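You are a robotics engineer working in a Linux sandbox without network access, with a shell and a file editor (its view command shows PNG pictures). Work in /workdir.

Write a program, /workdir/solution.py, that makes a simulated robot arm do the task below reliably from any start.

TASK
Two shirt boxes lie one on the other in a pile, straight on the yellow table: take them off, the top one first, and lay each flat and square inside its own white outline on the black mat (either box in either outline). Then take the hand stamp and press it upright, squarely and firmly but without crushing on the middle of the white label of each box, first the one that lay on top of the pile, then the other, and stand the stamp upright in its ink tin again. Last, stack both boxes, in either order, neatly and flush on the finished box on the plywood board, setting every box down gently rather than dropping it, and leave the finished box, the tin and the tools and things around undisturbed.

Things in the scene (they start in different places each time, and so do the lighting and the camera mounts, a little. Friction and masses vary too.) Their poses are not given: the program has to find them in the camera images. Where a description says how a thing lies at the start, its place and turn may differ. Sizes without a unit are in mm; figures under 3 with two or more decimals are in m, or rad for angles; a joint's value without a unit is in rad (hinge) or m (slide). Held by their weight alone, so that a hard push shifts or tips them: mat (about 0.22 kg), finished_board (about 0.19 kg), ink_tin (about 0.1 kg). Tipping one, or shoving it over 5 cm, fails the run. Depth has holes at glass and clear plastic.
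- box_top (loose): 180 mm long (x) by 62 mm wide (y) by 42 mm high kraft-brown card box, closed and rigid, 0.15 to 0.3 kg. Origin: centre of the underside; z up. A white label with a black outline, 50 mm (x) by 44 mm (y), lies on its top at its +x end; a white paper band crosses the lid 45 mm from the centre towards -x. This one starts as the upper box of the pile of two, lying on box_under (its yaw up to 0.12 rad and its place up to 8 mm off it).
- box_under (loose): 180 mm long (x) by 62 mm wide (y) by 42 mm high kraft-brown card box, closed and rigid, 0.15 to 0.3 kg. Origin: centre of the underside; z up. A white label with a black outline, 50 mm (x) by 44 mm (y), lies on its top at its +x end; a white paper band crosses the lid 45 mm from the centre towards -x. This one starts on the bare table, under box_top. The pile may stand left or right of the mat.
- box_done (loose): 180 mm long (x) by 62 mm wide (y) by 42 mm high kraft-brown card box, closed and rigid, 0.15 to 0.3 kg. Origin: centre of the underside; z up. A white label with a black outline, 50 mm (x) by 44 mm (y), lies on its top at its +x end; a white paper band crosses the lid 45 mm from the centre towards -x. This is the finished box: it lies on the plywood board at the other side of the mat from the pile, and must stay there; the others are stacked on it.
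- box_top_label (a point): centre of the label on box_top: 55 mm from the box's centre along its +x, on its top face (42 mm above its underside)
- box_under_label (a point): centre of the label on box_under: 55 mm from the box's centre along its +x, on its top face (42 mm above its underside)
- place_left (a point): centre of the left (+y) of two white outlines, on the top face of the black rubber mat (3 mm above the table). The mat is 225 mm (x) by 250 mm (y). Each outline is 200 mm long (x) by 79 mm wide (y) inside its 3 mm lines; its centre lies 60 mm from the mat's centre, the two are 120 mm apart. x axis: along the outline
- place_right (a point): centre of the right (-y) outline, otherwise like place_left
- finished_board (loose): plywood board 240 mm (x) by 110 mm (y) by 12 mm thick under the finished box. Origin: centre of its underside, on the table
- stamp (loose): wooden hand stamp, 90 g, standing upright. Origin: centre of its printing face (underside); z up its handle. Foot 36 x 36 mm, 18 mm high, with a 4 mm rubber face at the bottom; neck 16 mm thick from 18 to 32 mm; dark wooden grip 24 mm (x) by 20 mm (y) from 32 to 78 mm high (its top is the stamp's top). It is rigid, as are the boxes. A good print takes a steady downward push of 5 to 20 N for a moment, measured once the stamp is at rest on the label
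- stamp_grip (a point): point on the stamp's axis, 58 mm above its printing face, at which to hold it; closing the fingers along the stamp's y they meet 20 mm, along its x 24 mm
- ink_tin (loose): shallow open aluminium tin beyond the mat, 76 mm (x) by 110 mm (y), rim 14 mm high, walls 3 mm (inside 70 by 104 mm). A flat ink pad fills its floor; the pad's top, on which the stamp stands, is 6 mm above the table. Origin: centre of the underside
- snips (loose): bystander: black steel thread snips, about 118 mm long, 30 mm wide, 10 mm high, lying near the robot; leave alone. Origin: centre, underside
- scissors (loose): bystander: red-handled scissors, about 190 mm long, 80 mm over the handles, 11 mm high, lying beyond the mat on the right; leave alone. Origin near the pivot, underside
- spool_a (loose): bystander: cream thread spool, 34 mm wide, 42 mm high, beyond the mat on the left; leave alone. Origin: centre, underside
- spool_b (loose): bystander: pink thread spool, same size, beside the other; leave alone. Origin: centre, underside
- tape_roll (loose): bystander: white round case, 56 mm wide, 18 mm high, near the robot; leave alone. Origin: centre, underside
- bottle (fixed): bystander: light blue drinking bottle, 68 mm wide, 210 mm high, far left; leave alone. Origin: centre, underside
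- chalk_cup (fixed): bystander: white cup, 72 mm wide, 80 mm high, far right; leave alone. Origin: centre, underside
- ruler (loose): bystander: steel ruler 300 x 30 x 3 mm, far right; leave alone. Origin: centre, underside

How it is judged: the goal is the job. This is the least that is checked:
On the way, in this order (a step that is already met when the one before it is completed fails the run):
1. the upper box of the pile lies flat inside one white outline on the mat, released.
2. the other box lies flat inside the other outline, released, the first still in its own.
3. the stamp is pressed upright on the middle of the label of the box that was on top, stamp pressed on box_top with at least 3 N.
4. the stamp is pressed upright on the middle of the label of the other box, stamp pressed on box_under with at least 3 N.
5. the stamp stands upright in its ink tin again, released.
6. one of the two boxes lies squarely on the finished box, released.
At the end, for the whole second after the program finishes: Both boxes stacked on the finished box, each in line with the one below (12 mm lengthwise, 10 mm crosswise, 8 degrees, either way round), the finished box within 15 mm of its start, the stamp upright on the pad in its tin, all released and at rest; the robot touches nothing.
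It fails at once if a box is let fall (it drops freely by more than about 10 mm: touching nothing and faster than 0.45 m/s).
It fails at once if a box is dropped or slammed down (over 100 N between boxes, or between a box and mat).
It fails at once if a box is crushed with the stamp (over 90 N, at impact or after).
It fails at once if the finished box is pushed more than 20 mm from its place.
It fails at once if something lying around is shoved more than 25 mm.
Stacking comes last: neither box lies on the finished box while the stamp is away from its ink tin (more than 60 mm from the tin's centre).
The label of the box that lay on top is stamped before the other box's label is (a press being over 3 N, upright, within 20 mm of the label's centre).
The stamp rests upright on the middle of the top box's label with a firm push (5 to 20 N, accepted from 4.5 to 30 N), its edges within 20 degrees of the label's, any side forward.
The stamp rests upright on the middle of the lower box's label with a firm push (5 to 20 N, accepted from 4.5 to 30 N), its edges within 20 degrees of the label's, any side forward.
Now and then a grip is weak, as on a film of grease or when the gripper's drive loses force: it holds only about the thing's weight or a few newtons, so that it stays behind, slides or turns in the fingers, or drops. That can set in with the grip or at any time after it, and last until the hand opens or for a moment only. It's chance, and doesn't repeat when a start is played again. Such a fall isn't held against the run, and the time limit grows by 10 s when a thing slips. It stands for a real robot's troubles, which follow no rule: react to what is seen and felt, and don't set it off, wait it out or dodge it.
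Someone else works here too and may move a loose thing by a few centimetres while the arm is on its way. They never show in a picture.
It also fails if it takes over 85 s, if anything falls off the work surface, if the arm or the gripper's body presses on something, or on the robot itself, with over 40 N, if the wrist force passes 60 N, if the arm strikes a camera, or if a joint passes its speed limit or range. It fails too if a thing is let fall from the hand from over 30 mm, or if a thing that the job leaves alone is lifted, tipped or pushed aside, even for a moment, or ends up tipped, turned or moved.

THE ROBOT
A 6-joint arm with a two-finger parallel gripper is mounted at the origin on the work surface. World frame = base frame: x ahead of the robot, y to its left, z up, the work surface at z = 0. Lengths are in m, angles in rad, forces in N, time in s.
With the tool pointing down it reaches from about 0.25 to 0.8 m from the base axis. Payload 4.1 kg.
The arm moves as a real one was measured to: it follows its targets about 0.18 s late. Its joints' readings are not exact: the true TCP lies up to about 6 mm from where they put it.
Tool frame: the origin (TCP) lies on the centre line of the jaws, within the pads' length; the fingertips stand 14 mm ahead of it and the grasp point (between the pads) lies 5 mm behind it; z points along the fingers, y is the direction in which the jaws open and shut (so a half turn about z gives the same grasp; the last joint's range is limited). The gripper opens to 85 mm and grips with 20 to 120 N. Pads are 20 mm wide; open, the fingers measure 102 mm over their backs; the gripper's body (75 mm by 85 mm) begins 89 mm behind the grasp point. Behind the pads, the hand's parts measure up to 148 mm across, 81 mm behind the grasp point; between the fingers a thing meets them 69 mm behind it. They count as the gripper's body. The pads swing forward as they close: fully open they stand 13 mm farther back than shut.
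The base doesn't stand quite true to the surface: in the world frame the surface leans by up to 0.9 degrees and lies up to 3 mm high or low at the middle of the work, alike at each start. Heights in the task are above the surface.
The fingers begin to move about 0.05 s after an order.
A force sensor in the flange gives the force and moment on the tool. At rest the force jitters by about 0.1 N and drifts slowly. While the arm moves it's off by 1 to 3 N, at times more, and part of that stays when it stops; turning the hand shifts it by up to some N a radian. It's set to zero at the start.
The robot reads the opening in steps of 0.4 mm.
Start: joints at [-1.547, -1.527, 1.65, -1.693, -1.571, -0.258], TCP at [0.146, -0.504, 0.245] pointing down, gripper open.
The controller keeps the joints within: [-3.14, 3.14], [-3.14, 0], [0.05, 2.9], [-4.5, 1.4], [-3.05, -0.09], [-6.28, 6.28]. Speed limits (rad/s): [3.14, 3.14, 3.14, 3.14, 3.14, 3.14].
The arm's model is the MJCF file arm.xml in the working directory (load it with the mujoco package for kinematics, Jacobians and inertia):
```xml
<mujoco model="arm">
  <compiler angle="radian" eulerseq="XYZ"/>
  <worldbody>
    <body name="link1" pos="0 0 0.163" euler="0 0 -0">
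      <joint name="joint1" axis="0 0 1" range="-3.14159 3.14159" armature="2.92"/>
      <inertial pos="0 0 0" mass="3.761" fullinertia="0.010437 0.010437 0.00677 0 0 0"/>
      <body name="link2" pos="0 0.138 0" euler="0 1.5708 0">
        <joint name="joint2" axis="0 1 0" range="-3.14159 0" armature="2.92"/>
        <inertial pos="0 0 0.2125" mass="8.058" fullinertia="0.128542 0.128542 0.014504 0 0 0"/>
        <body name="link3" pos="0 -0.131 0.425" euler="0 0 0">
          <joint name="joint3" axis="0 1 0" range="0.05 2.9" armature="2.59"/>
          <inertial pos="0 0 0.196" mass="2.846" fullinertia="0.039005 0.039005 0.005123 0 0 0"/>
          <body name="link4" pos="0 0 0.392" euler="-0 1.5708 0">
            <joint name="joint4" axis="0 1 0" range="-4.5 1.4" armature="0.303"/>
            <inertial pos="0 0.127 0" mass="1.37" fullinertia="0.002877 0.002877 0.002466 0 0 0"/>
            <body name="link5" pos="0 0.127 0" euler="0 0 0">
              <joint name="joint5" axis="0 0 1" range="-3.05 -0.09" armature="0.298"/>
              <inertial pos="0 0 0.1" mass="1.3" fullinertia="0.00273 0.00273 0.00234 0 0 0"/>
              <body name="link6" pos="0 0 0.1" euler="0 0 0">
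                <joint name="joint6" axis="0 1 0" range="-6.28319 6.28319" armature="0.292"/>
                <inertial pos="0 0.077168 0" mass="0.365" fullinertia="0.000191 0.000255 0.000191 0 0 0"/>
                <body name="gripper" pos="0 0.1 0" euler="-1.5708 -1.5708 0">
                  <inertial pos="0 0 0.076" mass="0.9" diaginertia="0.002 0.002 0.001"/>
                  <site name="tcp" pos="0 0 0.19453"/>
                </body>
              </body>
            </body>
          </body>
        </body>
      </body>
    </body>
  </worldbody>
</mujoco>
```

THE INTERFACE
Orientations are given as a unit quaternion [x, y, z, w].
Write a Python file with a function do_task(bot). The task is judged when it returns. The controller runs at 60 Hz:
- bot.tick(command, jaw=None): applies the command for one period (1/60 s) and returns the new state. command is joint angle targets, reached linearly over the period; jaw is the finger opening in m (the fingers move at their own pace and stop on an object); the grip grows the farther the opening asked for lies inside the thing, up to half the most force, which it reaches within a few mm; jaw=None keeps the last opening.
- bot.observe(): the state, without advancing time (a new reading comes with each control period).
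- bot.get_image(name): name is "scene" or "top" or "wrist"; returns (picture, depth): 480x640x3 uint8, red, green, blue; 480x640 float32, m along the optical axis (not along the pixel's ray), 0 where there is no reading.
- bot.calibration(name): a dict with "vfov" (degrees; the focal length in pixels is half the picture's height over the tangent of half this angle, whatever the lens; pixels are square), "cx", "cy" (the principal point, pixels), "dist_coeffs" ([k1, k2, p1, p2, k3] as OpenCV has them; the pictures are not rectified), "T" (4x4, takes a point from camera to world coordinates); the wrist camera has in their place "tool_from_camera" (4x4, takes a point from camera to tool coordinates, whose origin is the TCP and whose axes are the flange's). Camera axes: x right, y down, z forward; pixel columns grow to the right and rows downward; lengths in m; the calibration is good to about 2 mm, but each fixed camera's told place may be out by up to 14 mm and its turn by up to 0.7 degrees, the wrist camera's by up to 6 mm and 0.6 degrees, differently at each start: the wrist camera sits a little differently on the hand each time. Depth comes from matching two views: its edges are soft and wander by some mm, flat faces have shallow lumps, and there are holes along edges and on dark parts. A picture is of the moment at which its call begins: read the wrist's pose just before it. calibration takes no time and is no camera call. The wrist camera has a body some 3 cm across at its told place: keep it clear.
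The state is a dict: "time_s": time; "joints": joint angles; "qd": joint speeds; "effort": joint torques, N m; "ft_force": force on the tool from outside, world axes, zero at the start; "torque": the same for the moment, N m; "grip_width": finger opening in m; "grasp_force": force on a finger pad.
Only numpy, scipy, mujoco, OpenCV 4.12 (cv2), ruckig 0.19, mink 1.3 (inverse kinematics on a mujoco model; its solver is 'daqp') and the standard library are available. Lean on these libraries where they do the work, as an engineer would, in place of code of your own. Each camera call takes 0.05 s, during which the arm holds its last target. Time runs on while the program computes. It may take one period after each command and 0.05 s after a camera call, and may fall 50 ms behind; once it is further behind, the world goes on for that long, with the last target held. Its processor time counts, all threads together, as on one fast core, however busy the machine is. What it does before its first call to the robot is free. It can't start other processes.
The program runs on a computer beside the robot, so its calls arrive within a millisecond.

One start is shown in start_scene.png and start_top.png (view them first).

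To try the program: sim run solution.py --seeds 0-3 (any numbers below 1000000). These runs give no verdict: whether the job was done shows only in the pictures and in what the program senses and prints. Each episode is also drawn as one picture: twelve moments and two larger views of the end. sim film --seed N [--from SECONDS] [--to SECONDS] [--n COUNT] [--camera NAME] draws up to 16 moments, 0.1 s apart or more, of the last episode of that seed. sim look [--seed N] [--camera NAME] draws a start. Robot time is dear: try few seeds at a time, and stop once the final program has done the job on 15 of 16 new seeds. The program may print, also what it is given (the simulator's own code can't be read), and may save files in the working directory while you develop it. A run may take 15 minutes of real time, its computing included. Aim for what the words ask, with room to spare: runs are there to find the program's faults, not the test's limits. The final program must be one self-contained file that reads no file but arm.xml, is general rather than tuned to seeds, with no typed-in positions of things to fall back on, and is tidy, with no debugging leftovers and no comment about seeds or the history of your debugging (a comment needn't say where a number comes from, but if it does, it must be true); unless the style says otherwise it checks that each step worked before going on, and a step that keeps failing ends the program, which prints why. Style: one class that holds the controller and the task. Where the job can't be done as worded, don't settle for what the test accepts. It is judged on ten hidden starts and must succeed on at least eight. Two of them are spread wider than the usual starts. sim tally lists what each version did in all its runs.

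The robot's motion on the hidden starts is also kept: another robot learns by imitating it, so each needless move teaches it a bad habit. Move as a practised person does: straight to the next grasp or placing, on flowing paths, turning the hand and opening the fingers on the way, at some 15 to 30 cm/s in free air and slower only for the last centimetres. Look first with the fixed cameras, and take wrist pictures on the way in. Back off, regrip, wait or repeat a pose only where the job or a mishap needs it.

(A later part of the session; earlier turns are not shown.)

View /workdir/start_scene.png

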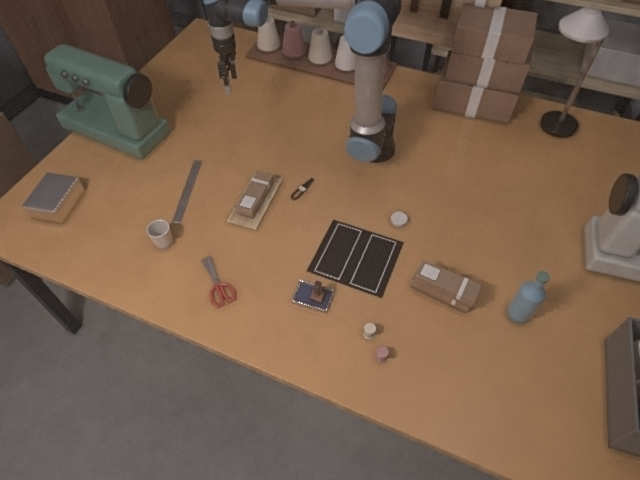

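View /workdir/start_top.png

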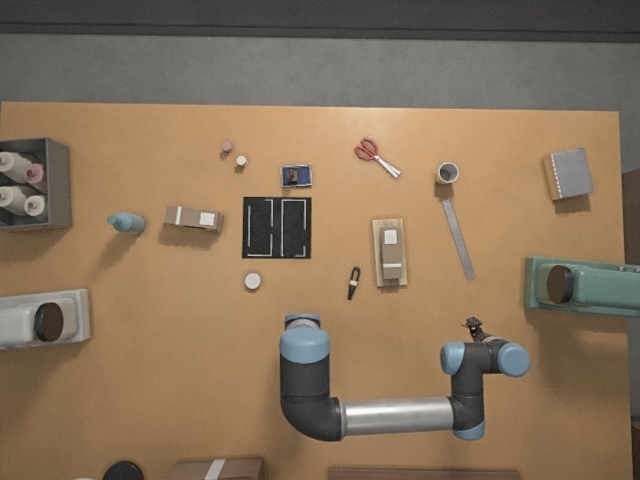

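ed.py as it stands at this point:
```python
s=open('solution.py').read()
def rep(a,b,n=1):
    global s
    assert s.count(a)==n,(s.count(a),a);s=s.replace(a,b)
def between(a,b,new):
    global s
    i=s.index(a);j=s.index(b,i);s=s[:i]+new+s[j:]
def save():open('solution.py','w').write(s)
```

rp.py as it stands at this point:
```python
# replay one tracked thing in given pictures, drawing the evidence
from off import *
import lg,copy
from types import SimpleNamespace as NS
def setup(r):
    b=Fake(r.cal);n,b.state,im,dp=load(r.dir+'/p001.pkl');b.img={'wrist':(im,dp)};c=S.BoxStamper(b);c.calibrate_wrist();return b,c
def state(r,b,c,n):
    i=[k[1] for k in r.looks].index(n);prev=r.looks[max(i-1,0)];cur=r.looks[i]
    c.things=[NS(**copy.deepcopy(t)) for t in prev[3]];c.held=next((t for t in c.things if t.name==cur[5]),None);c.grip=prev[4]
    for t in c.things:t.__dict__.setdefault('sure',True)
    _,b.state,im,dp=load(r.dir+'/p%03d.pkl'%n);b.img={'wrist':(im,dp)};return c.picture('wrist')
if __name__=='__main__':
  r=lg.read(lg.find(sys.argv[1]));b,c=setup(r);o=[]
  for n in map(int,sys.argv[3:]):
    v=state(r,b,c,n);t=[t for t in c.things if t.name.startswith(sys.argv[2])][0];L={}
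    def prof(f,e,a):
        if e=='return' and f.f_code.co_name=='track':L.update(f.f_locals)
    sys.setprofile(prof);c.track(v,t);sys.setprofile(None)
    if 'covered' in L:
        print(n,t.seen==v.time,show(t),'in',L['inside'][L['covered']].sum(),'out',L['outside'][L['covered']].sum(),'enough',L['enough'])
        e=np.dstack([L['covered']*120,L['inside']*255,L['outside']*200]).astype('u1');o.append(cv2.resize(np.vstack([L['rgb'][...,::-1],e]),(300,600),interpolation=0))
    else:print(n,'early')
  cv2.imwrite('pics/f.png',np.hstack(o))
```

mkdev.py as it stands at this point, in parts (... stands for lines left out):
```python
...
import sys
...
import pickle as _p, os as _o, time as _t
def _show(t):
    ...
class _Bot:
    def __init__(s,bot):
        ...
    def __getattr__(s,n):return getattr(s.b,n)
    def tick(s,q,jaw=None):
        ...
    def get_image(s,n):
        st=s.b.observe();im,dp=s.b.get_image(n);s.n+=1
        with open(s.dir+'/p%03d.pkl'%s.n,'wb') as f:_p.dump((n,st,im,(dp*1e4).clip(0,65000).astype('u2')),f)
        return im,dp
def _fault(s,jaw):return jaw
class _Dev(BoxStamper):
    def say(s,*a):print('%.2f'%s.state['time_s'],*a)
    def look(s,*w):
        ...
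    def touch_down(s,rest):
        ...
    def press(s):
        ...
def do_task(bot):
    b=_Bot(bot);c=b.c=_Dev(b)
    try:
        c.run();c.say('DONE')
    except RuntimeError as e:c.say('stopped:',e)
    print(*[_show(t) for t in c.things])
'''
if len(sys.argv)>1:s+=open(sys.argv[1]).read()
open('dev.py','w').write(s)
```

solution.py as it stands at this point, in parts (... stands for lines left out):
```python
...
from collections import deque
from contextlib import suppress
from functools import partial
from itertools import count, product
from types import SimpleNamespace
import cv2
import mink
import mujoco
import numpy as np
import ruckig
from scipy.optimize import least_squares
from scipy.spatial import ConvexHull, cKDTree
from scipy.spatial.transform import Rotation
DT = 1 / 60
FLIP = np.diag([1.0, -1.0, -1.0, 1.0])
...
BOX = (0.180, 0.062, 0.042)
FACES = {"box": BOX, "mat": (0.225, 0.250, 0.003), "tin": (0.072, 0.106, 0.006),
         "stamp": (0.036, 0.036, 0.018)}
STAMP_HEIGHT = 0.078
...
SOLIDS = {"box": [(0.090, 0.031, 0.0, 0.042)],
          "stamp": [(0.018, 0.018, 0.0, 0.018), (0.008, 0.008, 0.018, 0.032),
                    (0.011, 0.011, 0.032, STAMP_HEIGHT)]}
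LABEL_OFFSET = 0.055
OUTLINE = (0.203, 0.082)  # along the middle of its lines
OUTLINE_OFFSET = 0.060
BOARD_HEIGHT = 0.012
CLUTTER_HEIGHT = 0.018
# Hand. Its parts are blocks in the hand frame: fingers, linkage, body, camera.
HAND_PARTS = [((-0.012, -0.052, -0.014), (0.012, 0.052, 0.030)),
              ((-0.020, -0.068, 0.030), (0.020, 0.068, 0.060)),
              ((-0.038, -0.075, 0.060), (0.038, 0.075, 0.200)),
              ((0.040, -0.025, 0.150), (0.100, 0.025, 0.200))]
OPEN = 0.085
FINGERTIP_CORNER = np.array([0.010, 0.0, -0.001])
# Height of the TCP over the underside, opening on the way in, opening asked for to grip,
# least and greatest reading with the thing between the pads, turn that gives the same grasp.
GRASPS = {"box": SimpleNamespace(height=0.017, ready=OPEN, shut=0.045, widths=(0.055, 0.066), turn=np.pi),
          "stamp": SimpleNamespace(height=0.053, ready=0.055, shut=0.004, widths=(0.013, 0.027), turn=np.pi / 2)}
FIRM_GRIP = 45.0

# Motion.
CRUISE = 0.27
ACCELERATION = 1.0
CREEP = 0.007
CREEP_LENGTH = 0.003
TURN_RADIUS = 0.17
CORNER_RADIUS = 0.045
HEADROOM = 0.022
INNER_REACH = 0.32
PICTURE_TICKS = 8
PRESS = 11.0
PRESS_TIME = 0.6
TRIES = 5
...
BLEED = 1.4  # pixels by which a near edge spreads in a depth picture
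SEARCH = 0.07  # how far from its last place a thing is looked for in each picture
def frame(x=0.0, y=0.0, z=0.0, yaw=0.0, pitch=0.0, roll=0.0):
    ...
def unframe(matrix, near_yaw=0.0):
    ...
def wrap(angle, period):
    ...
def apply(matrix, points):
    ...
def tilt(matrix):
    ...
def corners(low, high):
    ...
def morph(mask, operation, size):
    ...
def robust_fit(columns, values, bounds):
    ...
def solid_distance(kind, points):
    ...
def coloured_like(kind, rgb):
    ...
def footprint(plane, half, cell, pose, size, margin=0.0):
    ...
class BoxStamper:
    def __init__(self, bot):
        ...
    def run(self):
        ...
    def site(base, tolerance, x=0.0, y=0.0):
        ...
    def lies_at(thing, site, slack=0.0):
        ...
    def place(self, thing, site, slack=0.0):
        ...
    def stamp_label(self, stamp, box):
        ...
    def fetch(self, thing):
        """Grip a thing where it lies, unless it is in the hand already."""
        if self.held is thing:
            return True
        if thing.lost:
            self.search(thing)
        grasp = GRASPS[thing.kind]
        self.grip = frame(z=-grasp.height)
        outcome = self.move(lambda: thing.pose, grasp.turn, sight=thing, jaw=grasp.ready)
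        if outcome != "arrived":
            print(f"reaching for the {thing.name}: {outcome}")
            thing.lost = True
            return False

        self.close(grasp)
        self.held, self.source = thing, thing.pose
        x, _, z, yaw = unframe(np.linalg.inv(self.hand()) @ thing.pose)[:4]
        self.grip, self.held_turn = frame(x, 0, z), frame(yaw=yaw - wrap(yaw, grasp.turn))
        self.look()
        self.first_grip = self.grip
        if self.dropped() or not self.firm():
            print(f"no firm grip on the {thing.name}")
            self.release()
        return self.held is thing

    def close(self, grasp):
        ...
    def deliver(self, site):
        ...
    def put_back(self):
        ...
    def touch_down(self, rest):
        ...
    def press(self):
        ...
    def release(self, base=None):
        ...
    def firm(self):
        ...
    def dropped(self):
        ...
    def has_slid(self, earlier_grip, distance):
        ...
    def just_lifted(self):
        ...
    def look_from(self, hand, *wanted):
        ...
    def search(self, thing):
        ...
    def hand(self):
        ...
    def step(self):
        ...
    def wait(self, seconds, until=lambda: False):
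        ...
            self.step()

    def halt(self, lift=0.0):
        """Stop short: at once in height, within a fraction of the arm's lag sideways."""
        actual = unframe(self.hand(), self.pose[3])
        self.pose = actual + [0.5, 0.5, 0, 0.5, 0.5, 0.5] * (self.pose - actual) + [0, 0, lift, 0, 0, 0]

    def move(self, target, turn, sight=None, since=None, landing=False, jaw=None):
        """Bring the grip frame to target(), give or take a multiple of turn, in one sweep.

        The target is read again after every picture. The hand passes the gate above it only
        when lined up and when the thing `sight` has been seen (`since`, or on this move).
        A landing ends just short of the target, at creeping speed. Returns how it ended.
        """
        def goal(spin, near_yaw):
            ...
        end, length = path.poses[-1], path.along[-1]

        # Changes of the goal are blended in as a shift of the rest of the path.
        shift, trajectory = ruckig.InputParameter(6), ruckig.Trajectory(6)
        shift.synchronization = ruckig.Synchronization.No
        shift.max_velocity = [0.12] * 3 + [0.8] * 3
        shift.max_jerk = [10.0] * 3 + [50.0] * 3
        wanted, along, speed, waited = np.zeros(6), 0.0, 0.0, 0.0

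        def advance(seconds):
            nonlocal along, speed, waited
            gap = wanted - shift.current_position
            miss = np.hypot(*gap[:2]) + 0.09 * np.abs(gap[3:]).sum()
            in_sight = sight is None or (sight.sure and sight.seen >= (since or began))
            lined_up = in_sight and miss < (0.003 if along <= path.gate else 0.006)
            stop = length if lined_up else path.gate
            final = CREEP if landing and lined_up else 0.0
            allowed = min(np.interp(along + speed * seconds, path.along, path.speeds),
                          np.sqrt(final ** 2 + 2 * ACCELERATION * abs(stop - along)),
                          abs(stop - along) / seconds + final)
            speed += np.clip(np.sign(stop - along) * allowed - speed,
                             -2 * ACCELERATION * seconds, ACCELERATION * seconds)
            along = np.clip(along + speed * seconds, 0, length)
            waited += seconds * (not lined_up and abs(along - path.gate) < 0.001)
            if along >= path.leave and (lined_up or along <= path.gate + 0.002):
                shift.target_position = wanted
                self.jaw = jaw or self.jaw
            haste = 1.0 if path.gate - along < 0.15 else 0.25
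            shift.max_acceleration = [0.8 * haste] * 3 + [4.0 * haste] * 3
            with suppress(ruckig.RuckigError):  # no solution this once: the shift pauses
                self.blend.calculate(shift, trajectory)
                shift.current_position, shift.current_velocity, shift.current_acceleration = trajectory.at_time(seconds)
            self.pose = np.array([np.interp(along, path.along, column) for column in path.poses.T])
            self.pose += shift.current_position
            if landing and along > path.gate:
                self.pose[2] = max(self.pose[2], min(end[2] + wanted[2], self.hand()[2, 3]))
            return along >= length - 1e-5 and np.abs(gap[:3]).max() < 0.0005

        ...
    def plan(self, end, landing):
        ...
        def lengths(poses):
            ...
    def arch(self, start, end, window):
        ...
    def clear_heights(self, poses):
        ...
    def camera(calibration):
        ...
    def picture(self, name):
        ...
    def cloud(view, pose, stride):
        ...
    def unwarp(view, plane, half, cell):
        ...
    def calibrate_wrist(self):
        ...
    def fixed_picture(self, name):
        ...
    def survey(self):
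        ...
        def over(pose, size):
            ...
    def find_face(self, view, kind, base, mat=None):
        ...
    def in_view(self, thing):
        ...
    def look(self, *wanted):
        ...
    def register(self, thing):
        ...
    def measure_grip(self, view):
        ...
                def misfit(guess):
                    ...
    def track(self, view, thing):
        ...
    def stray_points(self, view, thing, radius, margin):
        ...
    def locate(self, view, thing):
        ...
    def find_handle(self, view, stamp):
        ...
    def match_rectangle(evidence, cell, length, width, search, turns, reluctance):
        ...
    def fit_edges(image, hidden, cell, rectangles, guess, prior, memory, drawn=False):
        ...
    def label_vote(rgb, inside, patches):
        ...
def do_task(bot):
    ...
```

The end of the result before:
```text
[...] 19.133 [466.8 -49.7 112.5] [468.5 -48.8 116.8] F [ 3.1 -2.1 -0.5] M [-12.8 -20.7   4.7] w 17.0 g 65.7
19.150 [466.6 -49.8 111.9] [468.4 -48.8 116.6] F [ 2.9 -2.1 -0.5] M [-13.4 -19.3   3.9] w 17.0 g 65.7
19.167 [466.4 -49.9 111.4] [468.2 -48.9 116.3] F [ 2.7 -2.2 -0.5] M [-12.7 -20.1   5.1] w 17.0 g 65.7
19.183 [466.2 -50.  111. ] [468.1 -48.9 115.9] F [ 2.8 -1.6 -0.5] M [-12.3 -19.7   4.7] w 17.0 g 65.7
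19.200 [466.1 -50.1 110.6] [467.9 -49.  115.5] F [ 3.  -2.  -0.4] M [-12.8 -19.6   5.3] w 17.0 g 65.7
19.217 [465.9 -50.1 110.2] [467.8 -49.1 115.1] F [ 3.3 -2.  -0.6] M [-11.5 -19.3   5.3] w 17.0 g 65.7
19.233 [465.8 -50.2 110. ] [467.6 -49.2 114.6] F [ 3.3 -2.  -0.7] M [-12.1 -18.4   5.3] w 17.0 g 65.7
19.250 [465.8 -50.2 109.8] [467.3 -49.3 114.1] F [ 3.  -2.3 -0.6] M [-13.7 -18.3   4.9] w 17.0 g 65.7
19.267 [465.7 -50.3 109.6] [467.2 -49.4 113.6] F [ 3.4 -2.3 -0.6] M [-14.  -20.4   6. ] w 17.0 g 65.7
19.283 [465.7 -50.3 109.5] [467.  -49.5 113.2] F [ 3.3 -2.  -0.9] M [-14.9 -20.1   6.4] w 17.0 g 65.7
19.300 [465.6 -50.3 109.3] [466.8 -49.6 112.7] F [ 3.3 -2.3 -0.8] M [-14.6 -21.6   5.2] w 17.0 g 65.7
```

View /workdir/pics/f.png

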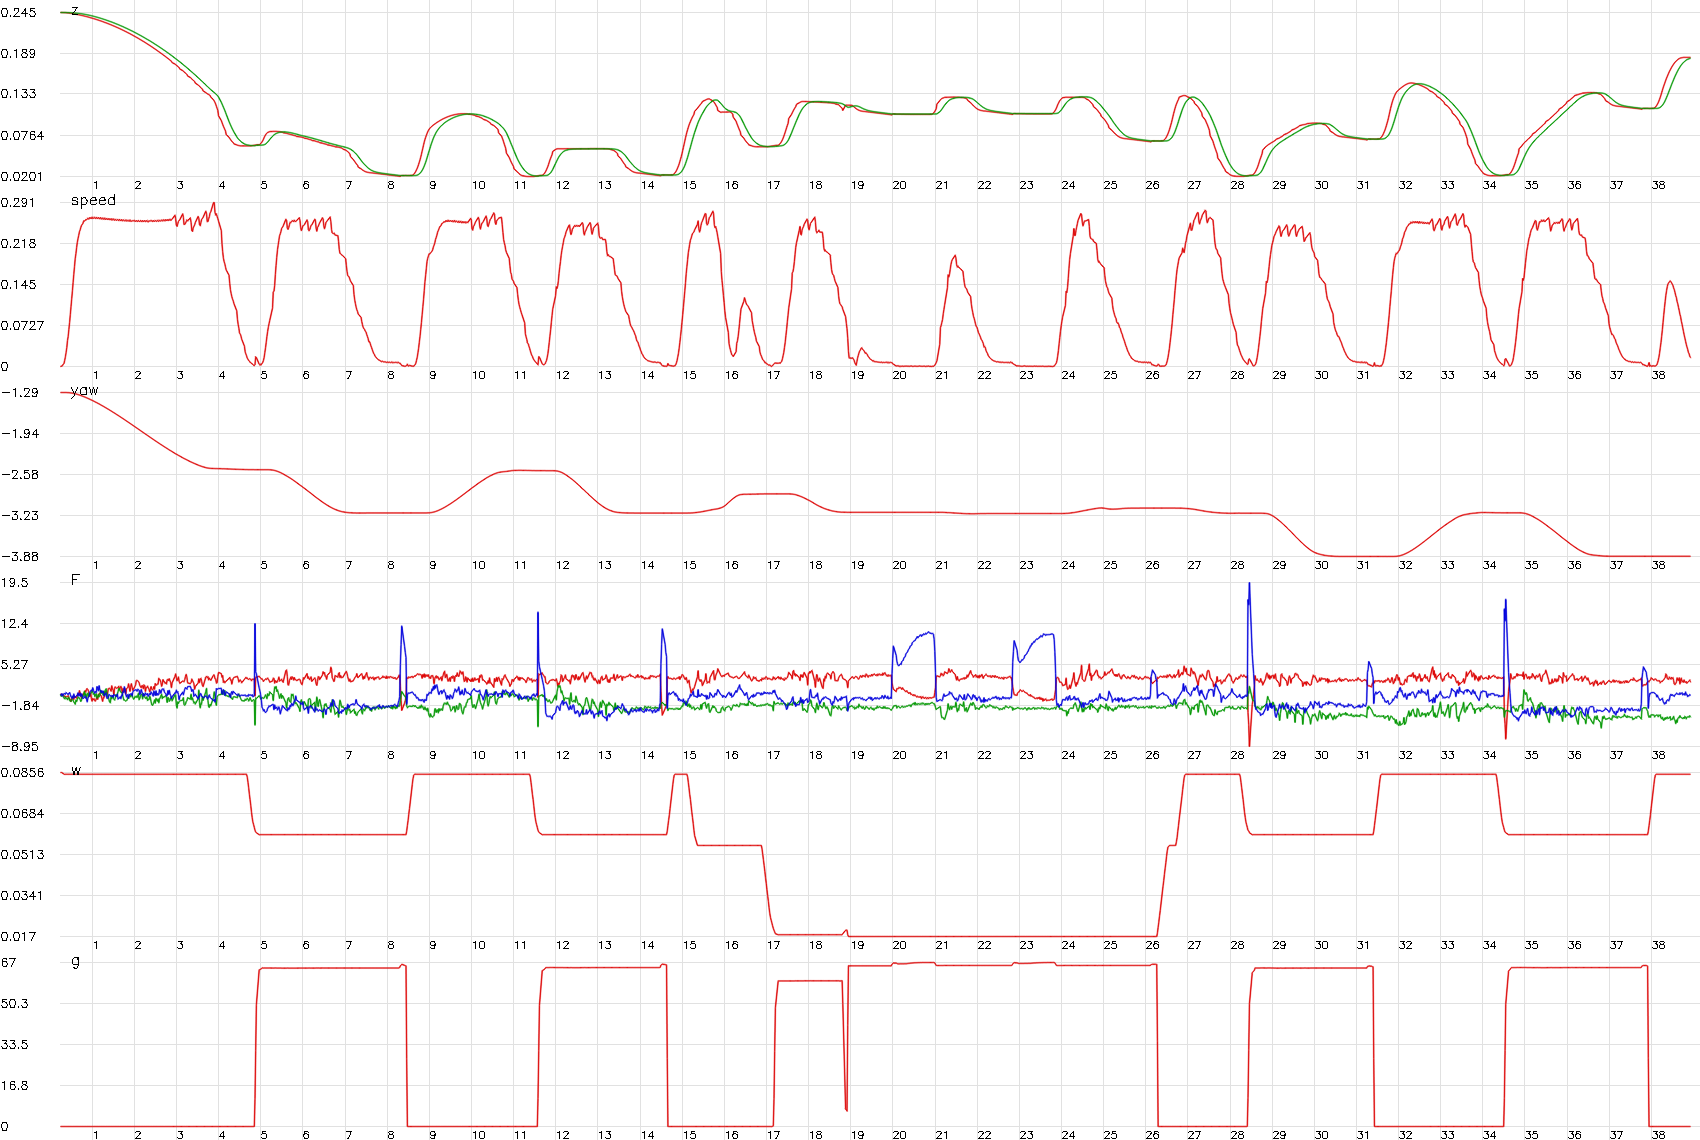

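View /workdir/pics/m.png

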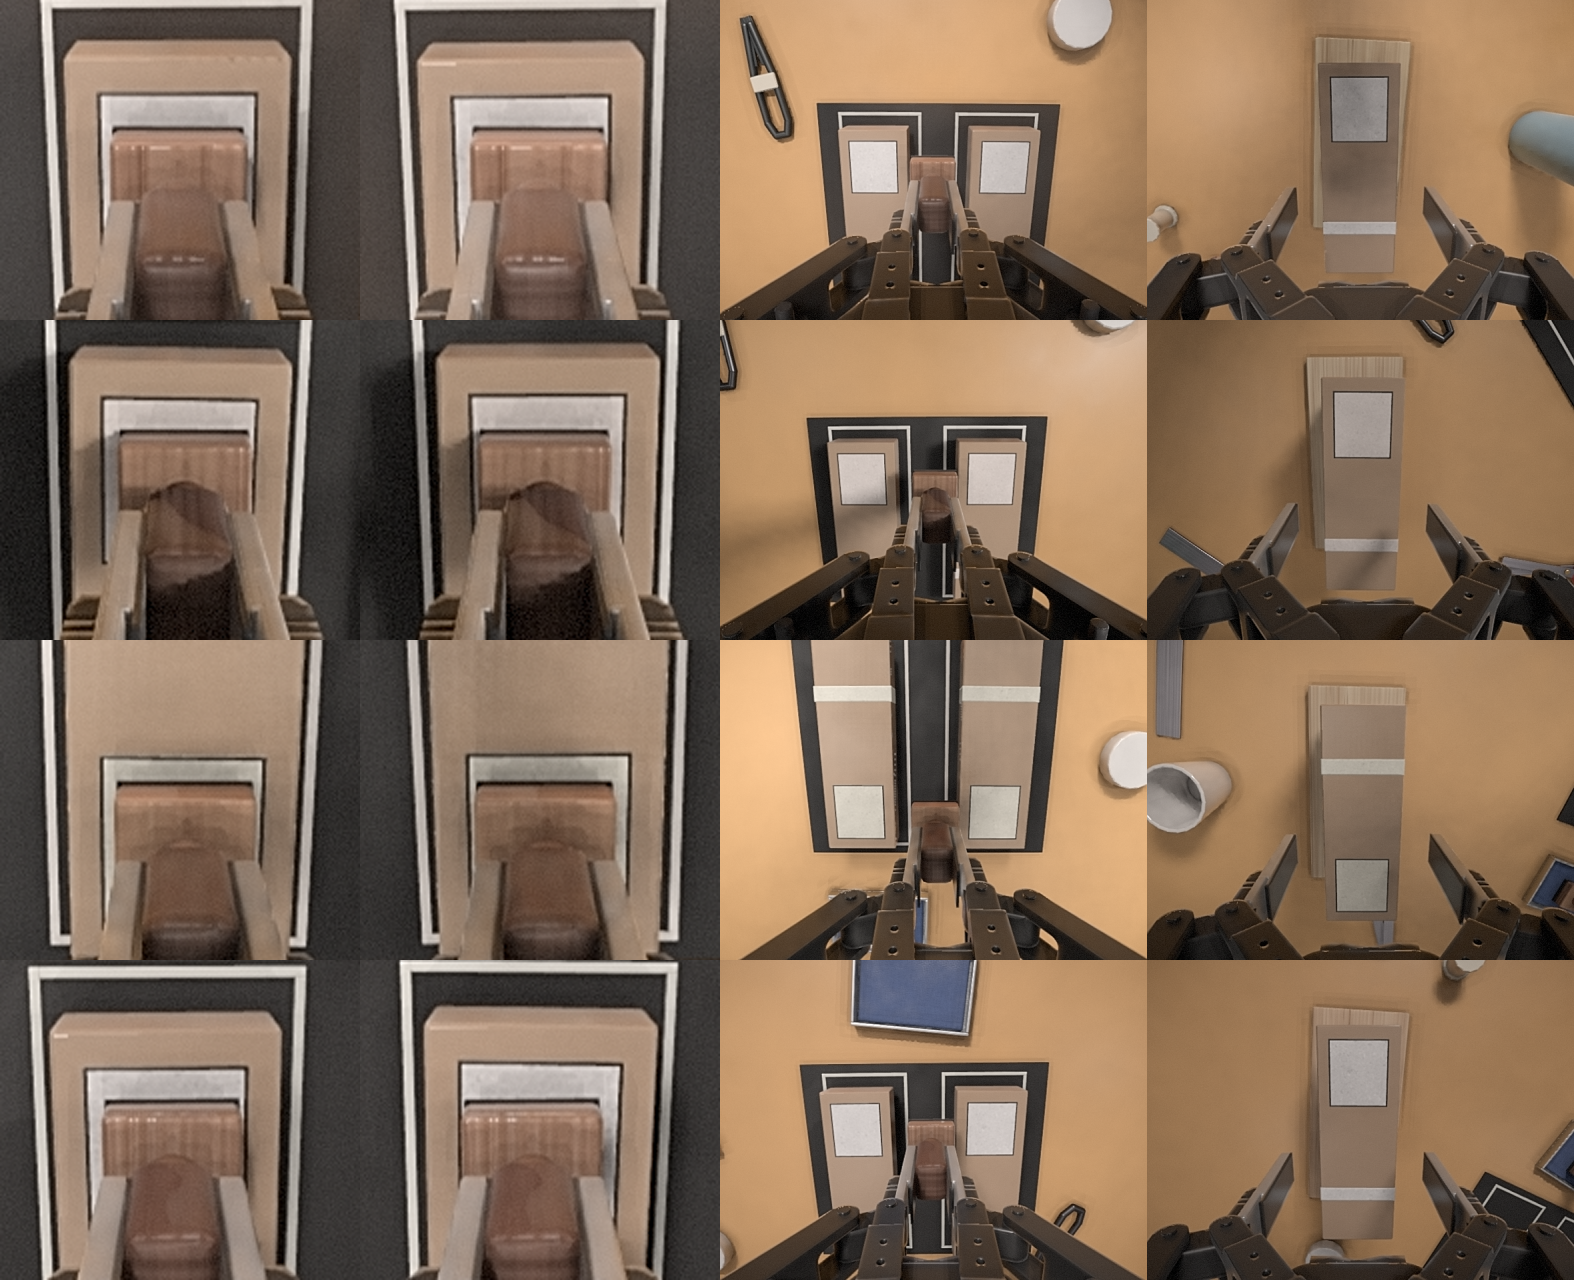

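```bash
cd /workdir; python lg.py 17660 looks 14.6 17.2; python - <<'E'
from ed import *
rep("def move(self, target, turn, sight=None, since=None, landing=False, jaw=None):","def move(self, target, turn, sight=None, since=None, landing=False, grasp=None):")
rep("sight=thing, jaw=grasp.ready)","sight=thing, grasp=grasp)")
rep("        wanted, along, speed, waited = np.zeros(6), 0.0, 0.0, 0.0\n","""        wanted, along, speed, waited = np.zeros(6), 0.0, 0.0, 0.0
        lever = 0.0 if sight is None else FACES[(self.held or sight).kind][0] / 2
        play = grasp.play if grasp else 0.003
""")
rep("+ 0.09 * np.abs(gap[3:]).sum()","+ lever * np.abs(gap[3:]).sum()")
rep("miss < (0.003 if along <= path.gate else 0.006)","miss < (play if along <= path.gate else play + 0.003)")
rep("self.jaw = jaw or self.jaw","self.jaw = grasp.ready if grasp else self.jaw")
rep("np.abs(gap[:3]).max() < 0.0005","miss < 0.001 and abs(gap[2]) < 0.001")
between("# Height of the TCP over","FIRM_GRIP",'''# TCP height over the underside; opening on the way in and the room it leaves; opening asked for to
# grip; least and greatest reading with the thing between the pads; turn that gives the same grasp.
GRASPS = {"box": SimpleNamespace(height=0.017, ready=OPEN, play=0.005, shut=0.045, widths=(0.055, 0.066),
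                                 turn=np.pi),
          "stamp": SimpleNamespace(height=0.053, ready=0.060, play=0.010, shut=0.004, widths=(0.013, 0.027),
                                   turn=np.pi / 2)}
''')
s2=open('mkdev.py').read()
s2=s2.replace("c.run();c.say('DONE')","c.run();c.say('DONE');_after(c)").replace("def _fault(s,jaw):return jaw","def _fault(s,jaw):return jaw\ndef _after(c):pass").replace("if len(sys.argv)>1:s+=open(sys.argv[1]).read()","for f in sys.argv[1:]:s+=open(f).read()")
open('mkdev.py','w').write(s2)
save()
E
cat > insp.py <<'E'

def _after(c):
    up,lo,fin=c.things[:3];F=fin.pose.copy();y0=unframe(F)[3];inv=np.linalg.inv(F)
    sy=np.sign((inv@c.things[3].pose)[1,3]);sx=np.sign(inv[0,3])
    for axis,cam in((1,apply(F,np.array([0,sy*.17,0]))),(0,apply(F,np.array([sx*.23,0,0])))):
        yaw=c.pose[3]+(wrap(np.arctan2(*(F[:2,3]-cam[:2])[::-1])+np.pi/2-c.pose[3],np.pi))
        H=frame(*cam[:2],.17,yaw)@frame(x=-.06);c.move(lambda:H@c.grip,2*np.pi);c.wait(.3);v=c.picture('wrist')
        P=apply(inv,c.cloud(v,v.pose,1).reshape(-1,3));o=[]
        for k in range(3):
            Q=P[(P[:,2]>k*.042+.012)&(P[:,2]<k*.042+.032)]
            if axis:o.append([np.median(Q[(abs(Q[:,0]-x)<.015)&(abs(Q[:,1]-sy*.031)<.015),1]) for x in(-.06,.06)])
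            else:o.append([np.median(Q[(abs(Q[:,1])<.02)&(abs(Q[:,0]-sx*.09)<.02),0])])
        print('INSPECT','across' if axis else 'along',(np.diff(o,axis=0)*1e3).round(1).tolist())
E
cat > fault.py <<'E'

_plan=None
def _fault(s,jaw):
    global _plan
    if _plan is None:
        plans=eval(open('plans.txt').read())
        for i,p in enumerate(plans):
            try:_o.mkdir('data/claim_%d'%i);_plan=dict(p);break
            except OSError:pass
        print('PLAN',_plan)
    c=s.c;p=_plan;t=c.state['time_s']
    if 't' not in p and c.held is not None and c.held.name==p['who'] and t>p.get('after',0) and np.linalg.norm((c.hand()@c.grip-c.source)[:2,3])>p['d']:
        p['t']=t;p['w']=c.state['grip_width']+.006;print('%.2f INJECT'%t)
    if 't' in p and t<p['t']+.3:return p['w']
    return jaw
E
cat > plans.txt <<'E'
[dict(who='upper box',d=.15),dict(who='stamp',d=.05),dict(who='lower box',d=.1,after=25),dict(who='stamp',d=.15)]
E
rm -rf data/claim_*; python mkdev.py insp.py fault.py; sim run dev.py --seeds 8-11
```

```text
46 14.70 lower[523.6 65.0 4.2 -3.5 c3] mat[520.8 5.7 0.7 -3.0 c11] 
47 15.28 
48 15.47 upper[514.6 -52.0 3.5 -3.4 c19] 
49 15.65 lower[521.4 66.9 4.6 -2.3 c15] stamp[702.9 40.8 7.5 12.2 c8] 
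50 15.83 mat[521.3 7.9 1.6 -2.5 c26] stamp[703.6 41.0 7.7 13.5 c10] 
51 16.02 ink t[700.8 53.9 2.2 2.1 c29] stamp[704.1 41.2 7.9 14.8 c11] 
52 16.20 lower[521.6 67.1 5.2 -2.0 c7] stamp[704.2 42.0 7.9 14.0 c12] 
53 16.38 mat[521.5 8.9 1.8 -2.7 c18] stamp[703.8 42.8 7.8 14.1 c11] 
54 16.57 ink t[700.8 54.5 2.2 2.1 c39] stamp[703.6 43.5 7.9 14.4 c13] 
55 16.75 lower[521.8 67.1 5.1 -2.0 c3] stamp[703.8 43.5 7.9 14.3 c13] 
56 17.20 mat[521.7 9.5 1.8 -2.9 c14] ink t[700.6 55.1 2.2 2.2 c61] [  1.3 -53.4   0. ]
seed 8: ran (42.03 s, 0.16 s of it while the program computed)
  peaks (forces smoothed over 0.04 s; joint_speed as a share of its limit): {'wrist_N': 23.15, 'joint_speed': 0.52}; upsets: ['mat was moved 16 mm at 5.7 s']
  printed:
    LOG data/run_1799219402_11205
    PLAN {'who': 'stamp', 'd': 0.15}
    5.81 JUMP 17 mm mat[498.1 -74.7 1.5 1.2d t0.0] pic 20
    7.79 touch True upper box [-0.6  0.   0.2] 0.0 w 59.6
    13.96 touch True lower box [-0.  0. -0.] -0.0 w 59.6
    18.54 touch True stamp [ 0.1 -0.  -0.5] 0.0 w 17.7
    19.46 press True 10.8 N
    20.31 INJECT
    20.52 SLID [  0.5 -20. ] 0.0 pic 71
    carrying the stamp: the grip gives
    21.93 touch True stamp [ 0.1 -0.  -0.4] 0.0 w 15.8
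    22.81 press True 10.9 N
    25.06 touch True stamp [ 0.2  0.  -0.2] 0.0 w 15.8
    29.77 touch True upper box [-0.5  0.  -0.3] 0.0 w 59.6
    35.69 touch True lower box [-0.1 -0.  -0.1] 0.0 w 59.6
    36.81 DONE
    INSPECT across [[1.6, 1.6], [1.4, 2.2]]
    INSPECT along [[-2.4], [-2.3]]
    upper box[447.5 -376.1 54.5 -30.1d t0.0] lower box[448.1 -376.5 96.6 -29.9d t0.0] finished box[448.7 -378.4 12.7 -30.0d t0.0] mat[501.6 -73.7 0.2 0.9d t0.0] ink tin[682.1 -127.1 -0.4 -7.7d t0.0] stamp[679.5 -127.7 7.0 -9.9d t0.0]
seed 9: ran (37.1 s, 0.13 s of it while the program computed)
  peaks (forces smoothed over 0.04 s; joint_speed as a share of its limit): {'wrist_N': 22.62, 'joint_speed': 0.41}; upsets: ['mat was moved 22 mm at 5.9 s']
  printed:
    LOG data/run_1799219402_11209
    PLAN {'who': 'lower box', 'd': 0.1, 'after': 25}
    5.93 JUMP 21 mm mat[491.4 -8.1 0.8 1.2d t0.0] pic 16
    8.05 touch True upper box [-0.2  0.1 -0.7] 0.0 w 59.6
    13.67 touch True lower box [-0.1  0.   0.5] 0.0 w 59.6
    15.30 JUMP 8 mm ink tin[695.0 89.3 1.8 5.5d t0.0] pic 47
    18.47 touch True stamp [-1.5 -0.  -0.4] 0.0 w 21.9
    19.37 press True 11.0 N
    21.40 touch True stamp [-1.6 -0.  -0.6] 0.0 w 21.9
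    22.30 press True 10.9 N
    22.48 SLID [-1.7 -0. ] 1.8 pic 66
    24.43 touch True stamp [-0.1  0.   0.2] 0.0 w 21.9
    29.15 touch True upper box [-0.1  0.   0.2] -0.0 w 59.6
    32.68 INJECT
    33.00 SLID [ -3.2 -88. ] 0.0 pic 104
    the lower box fell out of the hand
    35.80 stopped: the lower box is not to be found the right way up
    upper box[481.0 -263.7 53.0 8.4d t0.0] lower box[486.8 -24.2 8.4 5.8d t0.0] finished box[484.1 -264.6 11.5 7.9d t0.0] mat[492.8 -2.5 0.6 0.9d t0.0] ink tin[696.3 89.3 0.6 7.2d t0.0] stamp[695.2 89.6 8.3 5.3d t0.0]
seed 10: ran (19.37 s, 0.16 s of it while the program computed)
  peaks (forces smoothed over 0.04 s; joint_speed as a share of its limit): {'wrist_N': 17.83, 'joint_speed': 0.27}
  printed:
    LOG data/run_1799219402_11207
    PLAN {'who': 'stamp', 'd': 0.05}
    3.71 SLID [-0.3 -6.6] 0.0 pic 15
    carrying the upper box: the grip gives
    7.26 touch True upper box [-0.1  0.   0.8] 0.0 w 59.6
    12.47 touch True lower box [-0.2  0.  -0.7] 0.0 w 59.6
    15.41 INJECT
    15.69 SLID [  8.5 -56.6] 4.3 pic 61
    15.84 SLID [20.7 -5.3] -14.9 pic 62
    carrying the stamp: the grip gives
    the stamp fell out of the hand
    18.07 stopped: the stamp is not to be found the right way up
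    upper box[464.4 38.3 4.5 -4.3d t0.0] lower box[456.1 -78.4 3.8 -5.0d t0.0] finished box[538.1 365.1 12.0 4.6d t0.0] mat[458.4 -20.7 1.2 -3.6d t0.0] ink tin[636.8 -43.1 0.6 -0.9d t0.0] stamp[609.4 16.8 5.1 -3.5d t10.6]
seed 11: ran (47.05 s, 0.15 s of it while the program computed)
  peaks (forces smoothed over 0.04 s; joint_speed as a share of its limit): {'wrist_N': 23.34, 'joint_speed': 0.43}
  printed:
    LOG data/run_1799219401_11208
    PLAN {'who': 'upper box', 'd': 0.15}
    5.97 INJECT
    6.15 SLID [ -0.7 -14.1] 0.0 pic 16
    6.33 SLID [ 49.8 -75.4] 0.0 pic 17
    the upper box fell out of the hand
    8.55 SLID [ 0.3 -6.7] 0.0 pic 27
    carrying the upper box: the grip gives
    11.87 touch True upper box [-0.1  0.  -1.6] 0.0 w 59.6
    15.30 JUMP 7 mm mat[506.6 94.4 2.3 -5.0d t0.0] pic 52
    17.03 touch True lower box [-0.  -0.   1.1] 0.0 w 59.6
    22.02 touch True stamp [-0.  -0.  -0.4] -0.0 w 17.7
    22.87 press True 11.4 N
    24.88 touch True stamp [-0.1 -0.  -0.6] 0.0 w 17.7
    25.78 press True 11.2 N
    28.28 touch True stamp [-0.2 -0.   0.1] -0.0 w 17.7
    33.65 touch True upper box [-0.   0.   0.8] 0.0 w 59.6
    40.65 touch True lower box [-0.1 -0.   0.8] 0.0 w 59.6
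    41.77 DONE
    INSPECT across [[0.1, 1.6], [0.9, 1.4]]
    INSPECT along [[-1.4], [-1.4]]
    upper box[531.9 -387.6 54.2 -29.8d t0.0] lower box[530.8 -386.5 97.1 -29.8d t0.0] finished box[532.7 -389.8 12.1 -30.3d t0.0] mat[515.4 92.6 3.4 -4.5d t0.0] ink tin[711.8 102.3 5.1 -3.1d t0.0] stamp[712.9 101.4 9.4 -5.4d t0.0]
seed 8 drawn, picture: /workdir/pics/film_29_8.png
seed 9 drawn, picture: /workdir/pics/film_29_9.png
seed 10 drawn, picture: /workdir/pics/film_29_10.png
seed 11 drawn, picture: /workdir/pics/film_29_11.png
4 run
```

```bash
cd /workdir; python lg.py 11209 pics 32.4 36; cp pics/m.png pics/f.png; python lg.py 11207 pics 15.2 19
```

View /workdir/pics/f.png

View /workdir/pics/m.png

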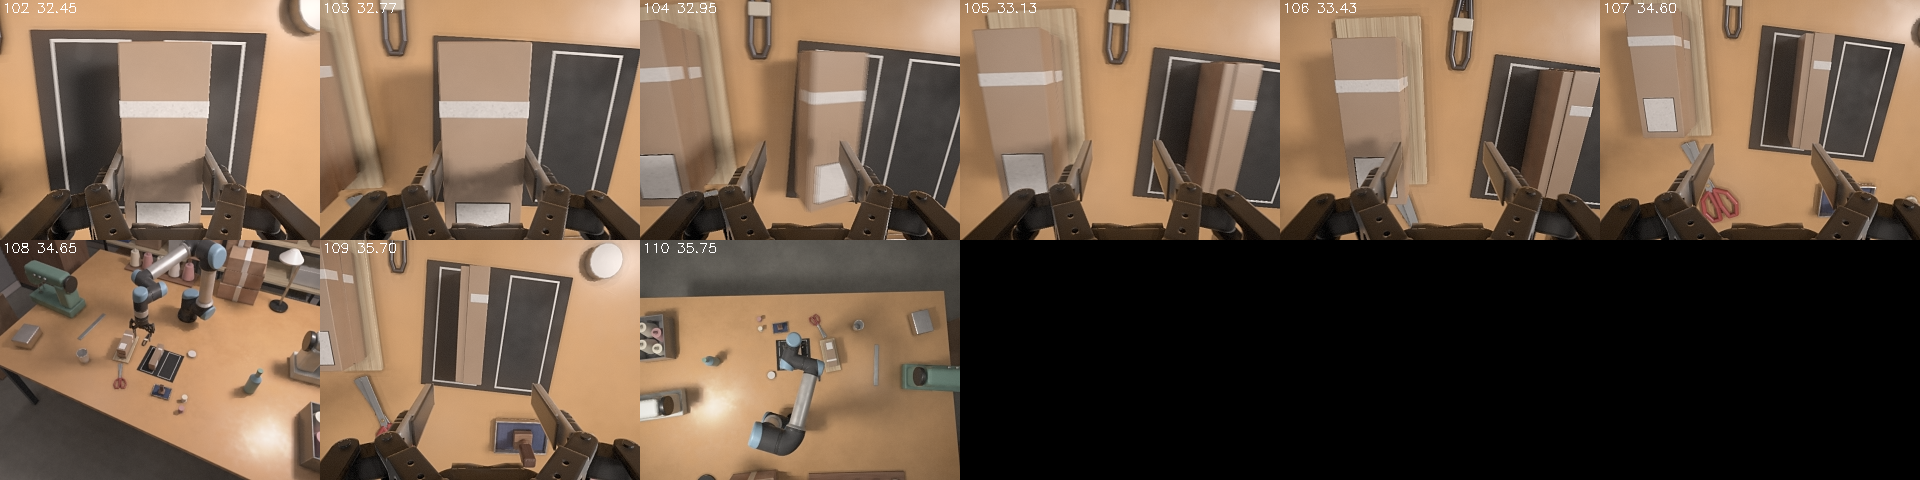

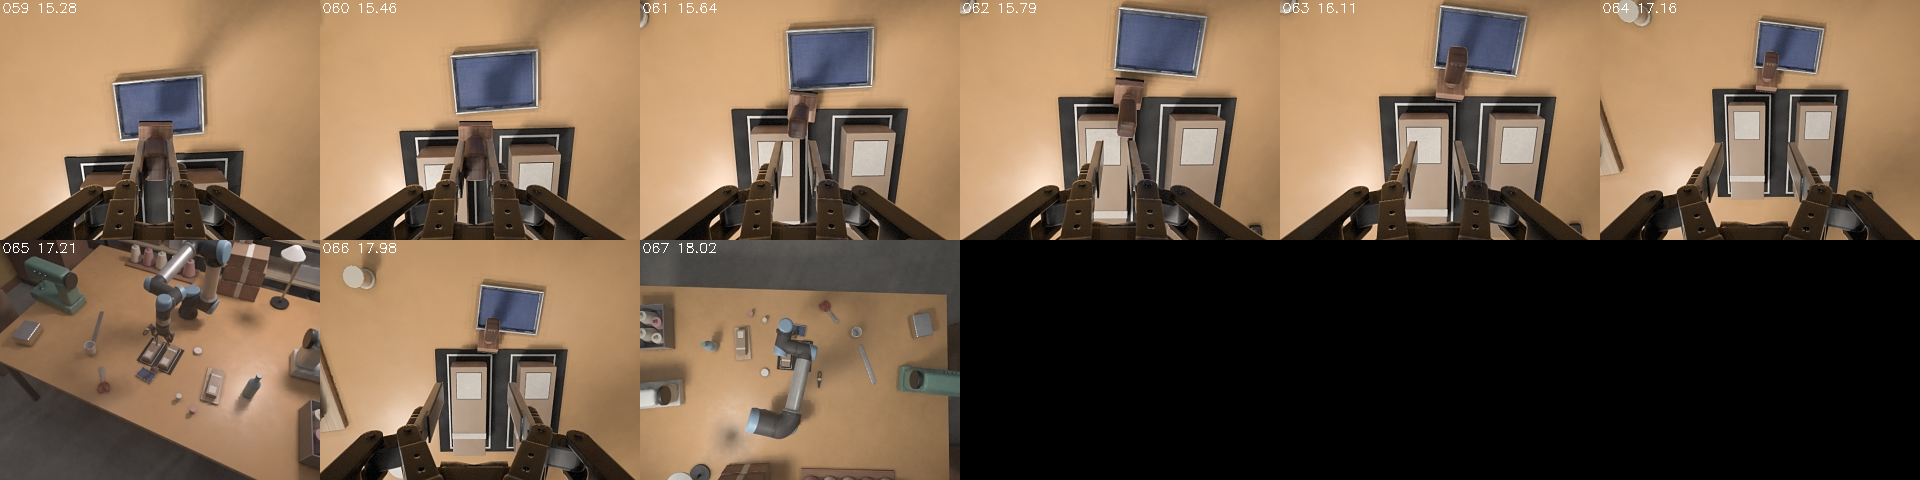

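```bash
cd /workdir; cat > bias.py <<'E'
from rp import *
R=[];H=[]
def label(c,v,face):
    best=None
    for sg in(1,-1):
        pl=face@S.frame(x=sg*.055);rgb,rise=c.unwarp(v,pl,70,.0005)
        if rgb[40:100,40:100,2].mean()/(rgb[40:100,40:100,0].mean()+1e-6)<.85 or np.nanmax(np.r_[rise[15:125,20:120].ravel(),0])>.004 or not rgb[15:125,20:120].any(2).all():continue
        bh=cv2.morphologyEx(rgb[...,1],cv2.MORPH_BLACKHAT,np.ones((7,7),'u1')).astype(float)
        def pk(p,c0):
            w=p[c0-14:c0+15];w=np.maximum(w-w.max()/2,0);return (w@np.arange(c0-14,c0+15)/w.sum()-70)*.5
        px=bh[45:95].mean(0);py=bh[:,45:95].mean(1)
        a,b,d,e=pk(px,20),pk(px,120),pk(py,26),pk(py,114);return (a+b)/2,(d+e)/2,b-a,e-d
for k in sys.argv[1:]:
    r=lg.read(lg.find(k));b,c=setup(r);rows=[];hh=[]
    for l in r.looks:
        for i,t in enumerate(l[3]):
            if t['kind']=='box' and (t['seen']==l[2] or t['name']==l[5]):
                v=state(r,b,c,l[1]);pose=t['pose']
                if t['name']!=l[5]:
                    th=c.things[i];th.pose=pose;th.certainty=th.certainty*0;c.track(v,th);pose=th.pose
                    if np.linalg.eigvalsh(th.certainty)[0]<3:continue
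                face=pose@S.frame(z=.042);o=label(c,v,face)
                if o is None:continue
                cam=(np.linalg.inv(face)@v.pose);sg=np.sign((np.linalg.inv(face)@v.hand)[0,0])
                (hh if t['name']==l[5] else rows).append([sg*cam[0,3]*1e3,sg*cam[1,3]*1e3,cam[2,3]*1e3,sg*o[0],sg*o[1],o[2],o[3]])
    rows=np.array(rows);R+=list(rows);print(k,len(rows),'size',np.median(rows[:,5:],0).round(2).tolist(),'in hand',np.median(hh,0) if hh else '')
R=np.array(R)
for ax in(0,1):
    for lo,hi in zip([-300,-120,-80,-40,-15,15,40,80,120],[-120,-80,-40,-15,15,40,80,120,300]):
        k=(R[:,ax]>lo)&(R[:,ax]<hi)
        if k.sum():print('xy'[ax],lo,hi,k.sum(),'true-est %.2f sd %.2f'%(R[k,3+ax].mean(),R[k,3+ax].std()))
E
python bias.py 17657 17660 17663 17661 11205 11208 11209
```

```text
17657 37 size [49.38, 43.35] in hand [ 77.2   2.  153.1   1.1   0.1  49.3  43.3]
17660 40 size [49.31, 43.26] in hand [ 73.7   3.5 151.    1.3  -0.1  49.2  43.2]
17663 20 size [49.6, 43.47] in hand 
17661 34 size [49.23, 43.18] in hand [ 77.9   0.5 146.2   1.4   0.1  49.2  43.1]
11205 34 size [49.23, 43.23] in hand [ 80.    0.3 148.2   1.4   0.4  49.1  43.1]
11208 44 size [49.43, 43.33] in hand [ 83.1   4.1 151.7   1.3   0.2  49.3  43.2]
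11209 20 size [49.6, 43.6] in hand 
x -80 -40 6 true-est -1.68 sd 0.76
x -40 -15 4 true-est -1.92 sd 0.13
x -15 15 4 true-est -2.56 sd 0.59
x 15 40 26 true-est -2.15 sd 0.78
x 40 80 80 true-est 1.00 sd 0.72
x 80 120 56 true-est 0.88 sd 0.49
x 120 300 53 true-est 0.47 sd 0.67
y -300 -120 6 true-est 1.48 sd 0.75
y -120 -80 28 true-est 1.35 sd 0.30
y -80 -40 12 true-est 1.10 sd 0.44
y -40 -15 11 true-est 0.28 sd 0.48
y -15 15 99 true-est 0.04 sd 0.25
y 15 40 14 true-est -0.28 sd 0.61
y 40 80 8 true-est -1.44 sd 0.82
y 80 120 34 true-est -1.24 sd 0.60
y 120 300 17 true-est -1.02 sd 0.54
```

```bash
cd /workdir; cat > bias2.py <<'E'
from bias import *
E
sed -i 's/^for k in sys.argv\[1:\]:/if __name__=="__main__":\n  exec(open("bias_main.py").read())\nif 0:\n  k=0/; /^R=np.array(R)/,$d' bias.py; cat > bias2.py <<'E'
from bias import *
E=[];ims=[]
for k in sys.argv[1:]:
    r=lg.read(lg.find(k));b,c=setup(r)
    for l in r.looks:
        for i,t in enumerate(l[3]):
            if t['kind']=='box' and t['seen']==l[2] and t['name']!=l[5]:
                v=state(r,b,c,l[1]);face=t['pose']@S.frame(z=.042)
                if t['label']<0:face=face@S.frame(yaw=np.pi)
                o=label(c,v,face)
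                if o is None:continue
                face=face@S.frame(o[0]/1e3,o[1]/1e3);cam=(np.linalg.inv(face)@v.pose)[:3,3]
                rgb,rise=c.unwarp(v,face,220,.0005)
                if len(ims)<4 and abs(cam[1])<.02 and rgb[220,20].any() and np.nanmax(rise[160:280,20:420])<.004:ims.append(rgb[130:310,:,::-1])
                for nm,A,h,cc in(('+x',rise[200:240,380:].copy(),.09,cam[0]),('-x',rise[200:240,60::-1].copy(),.09,-cam[0]),('+y',rise[262:303,290:370].T,.031,cam[1]),('-y',rise[178:137:-1,290:370].T,.031,-cam[1])):
                    A=A[:,:41]
                    if np.isnan(A[:,[0,-1]]).mean()>.1 or np.nanmax(A)>.004 or np.nanmedian(A[:,-1])>-.004:continue
                    e=(np.mean((A>-.0025).sum(1)+.5*np.isnan(A).sum(1))-20.5)*.5
                    E.append((nm,(cc-h)/cam[2],e,cam[2]))
for nm in('+x','-x','y'):
    a=np.array([e[1:] for e in E if nm in e[0]])
    for lo,hi in zip([-2,-.6,-.3,-.1,0,.1,.2,.3,.45],[-.6,-.3,-.1,0,.1,.2,.3,.45,2]):
        k=(a[:,0]>lo)&(a[:,0]<hi)
        if k.sum():print(nm,lo,hi,k.sum(),'%.2f sd %.2f'%(a[k,1].mean(),a[k,1].std()))
im=cv2.resize(np.vstack(ims),None,fx=3,fy=2,interpolation=2)
for x in(40,400):cv2.line(im,(x*3+1,0),(x*3+1,2000),(0,0,255))
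cv2.imwrite('pics/f.png',im)
E
python bias2.py 17657 17660 17663 17661 11205 11208 11209
```

View /workdir/pics/f.png

```text
Traceback (most recent call last):
  File "/workdir/bias2.py", line 1, in <module>
    from bias import *
  File "/workdir/bias.py", line 17
    r=lg.read(lg.find(k));b,c=setup(r);rows=[];hh=[]
IndentationError: unexpected indent
```

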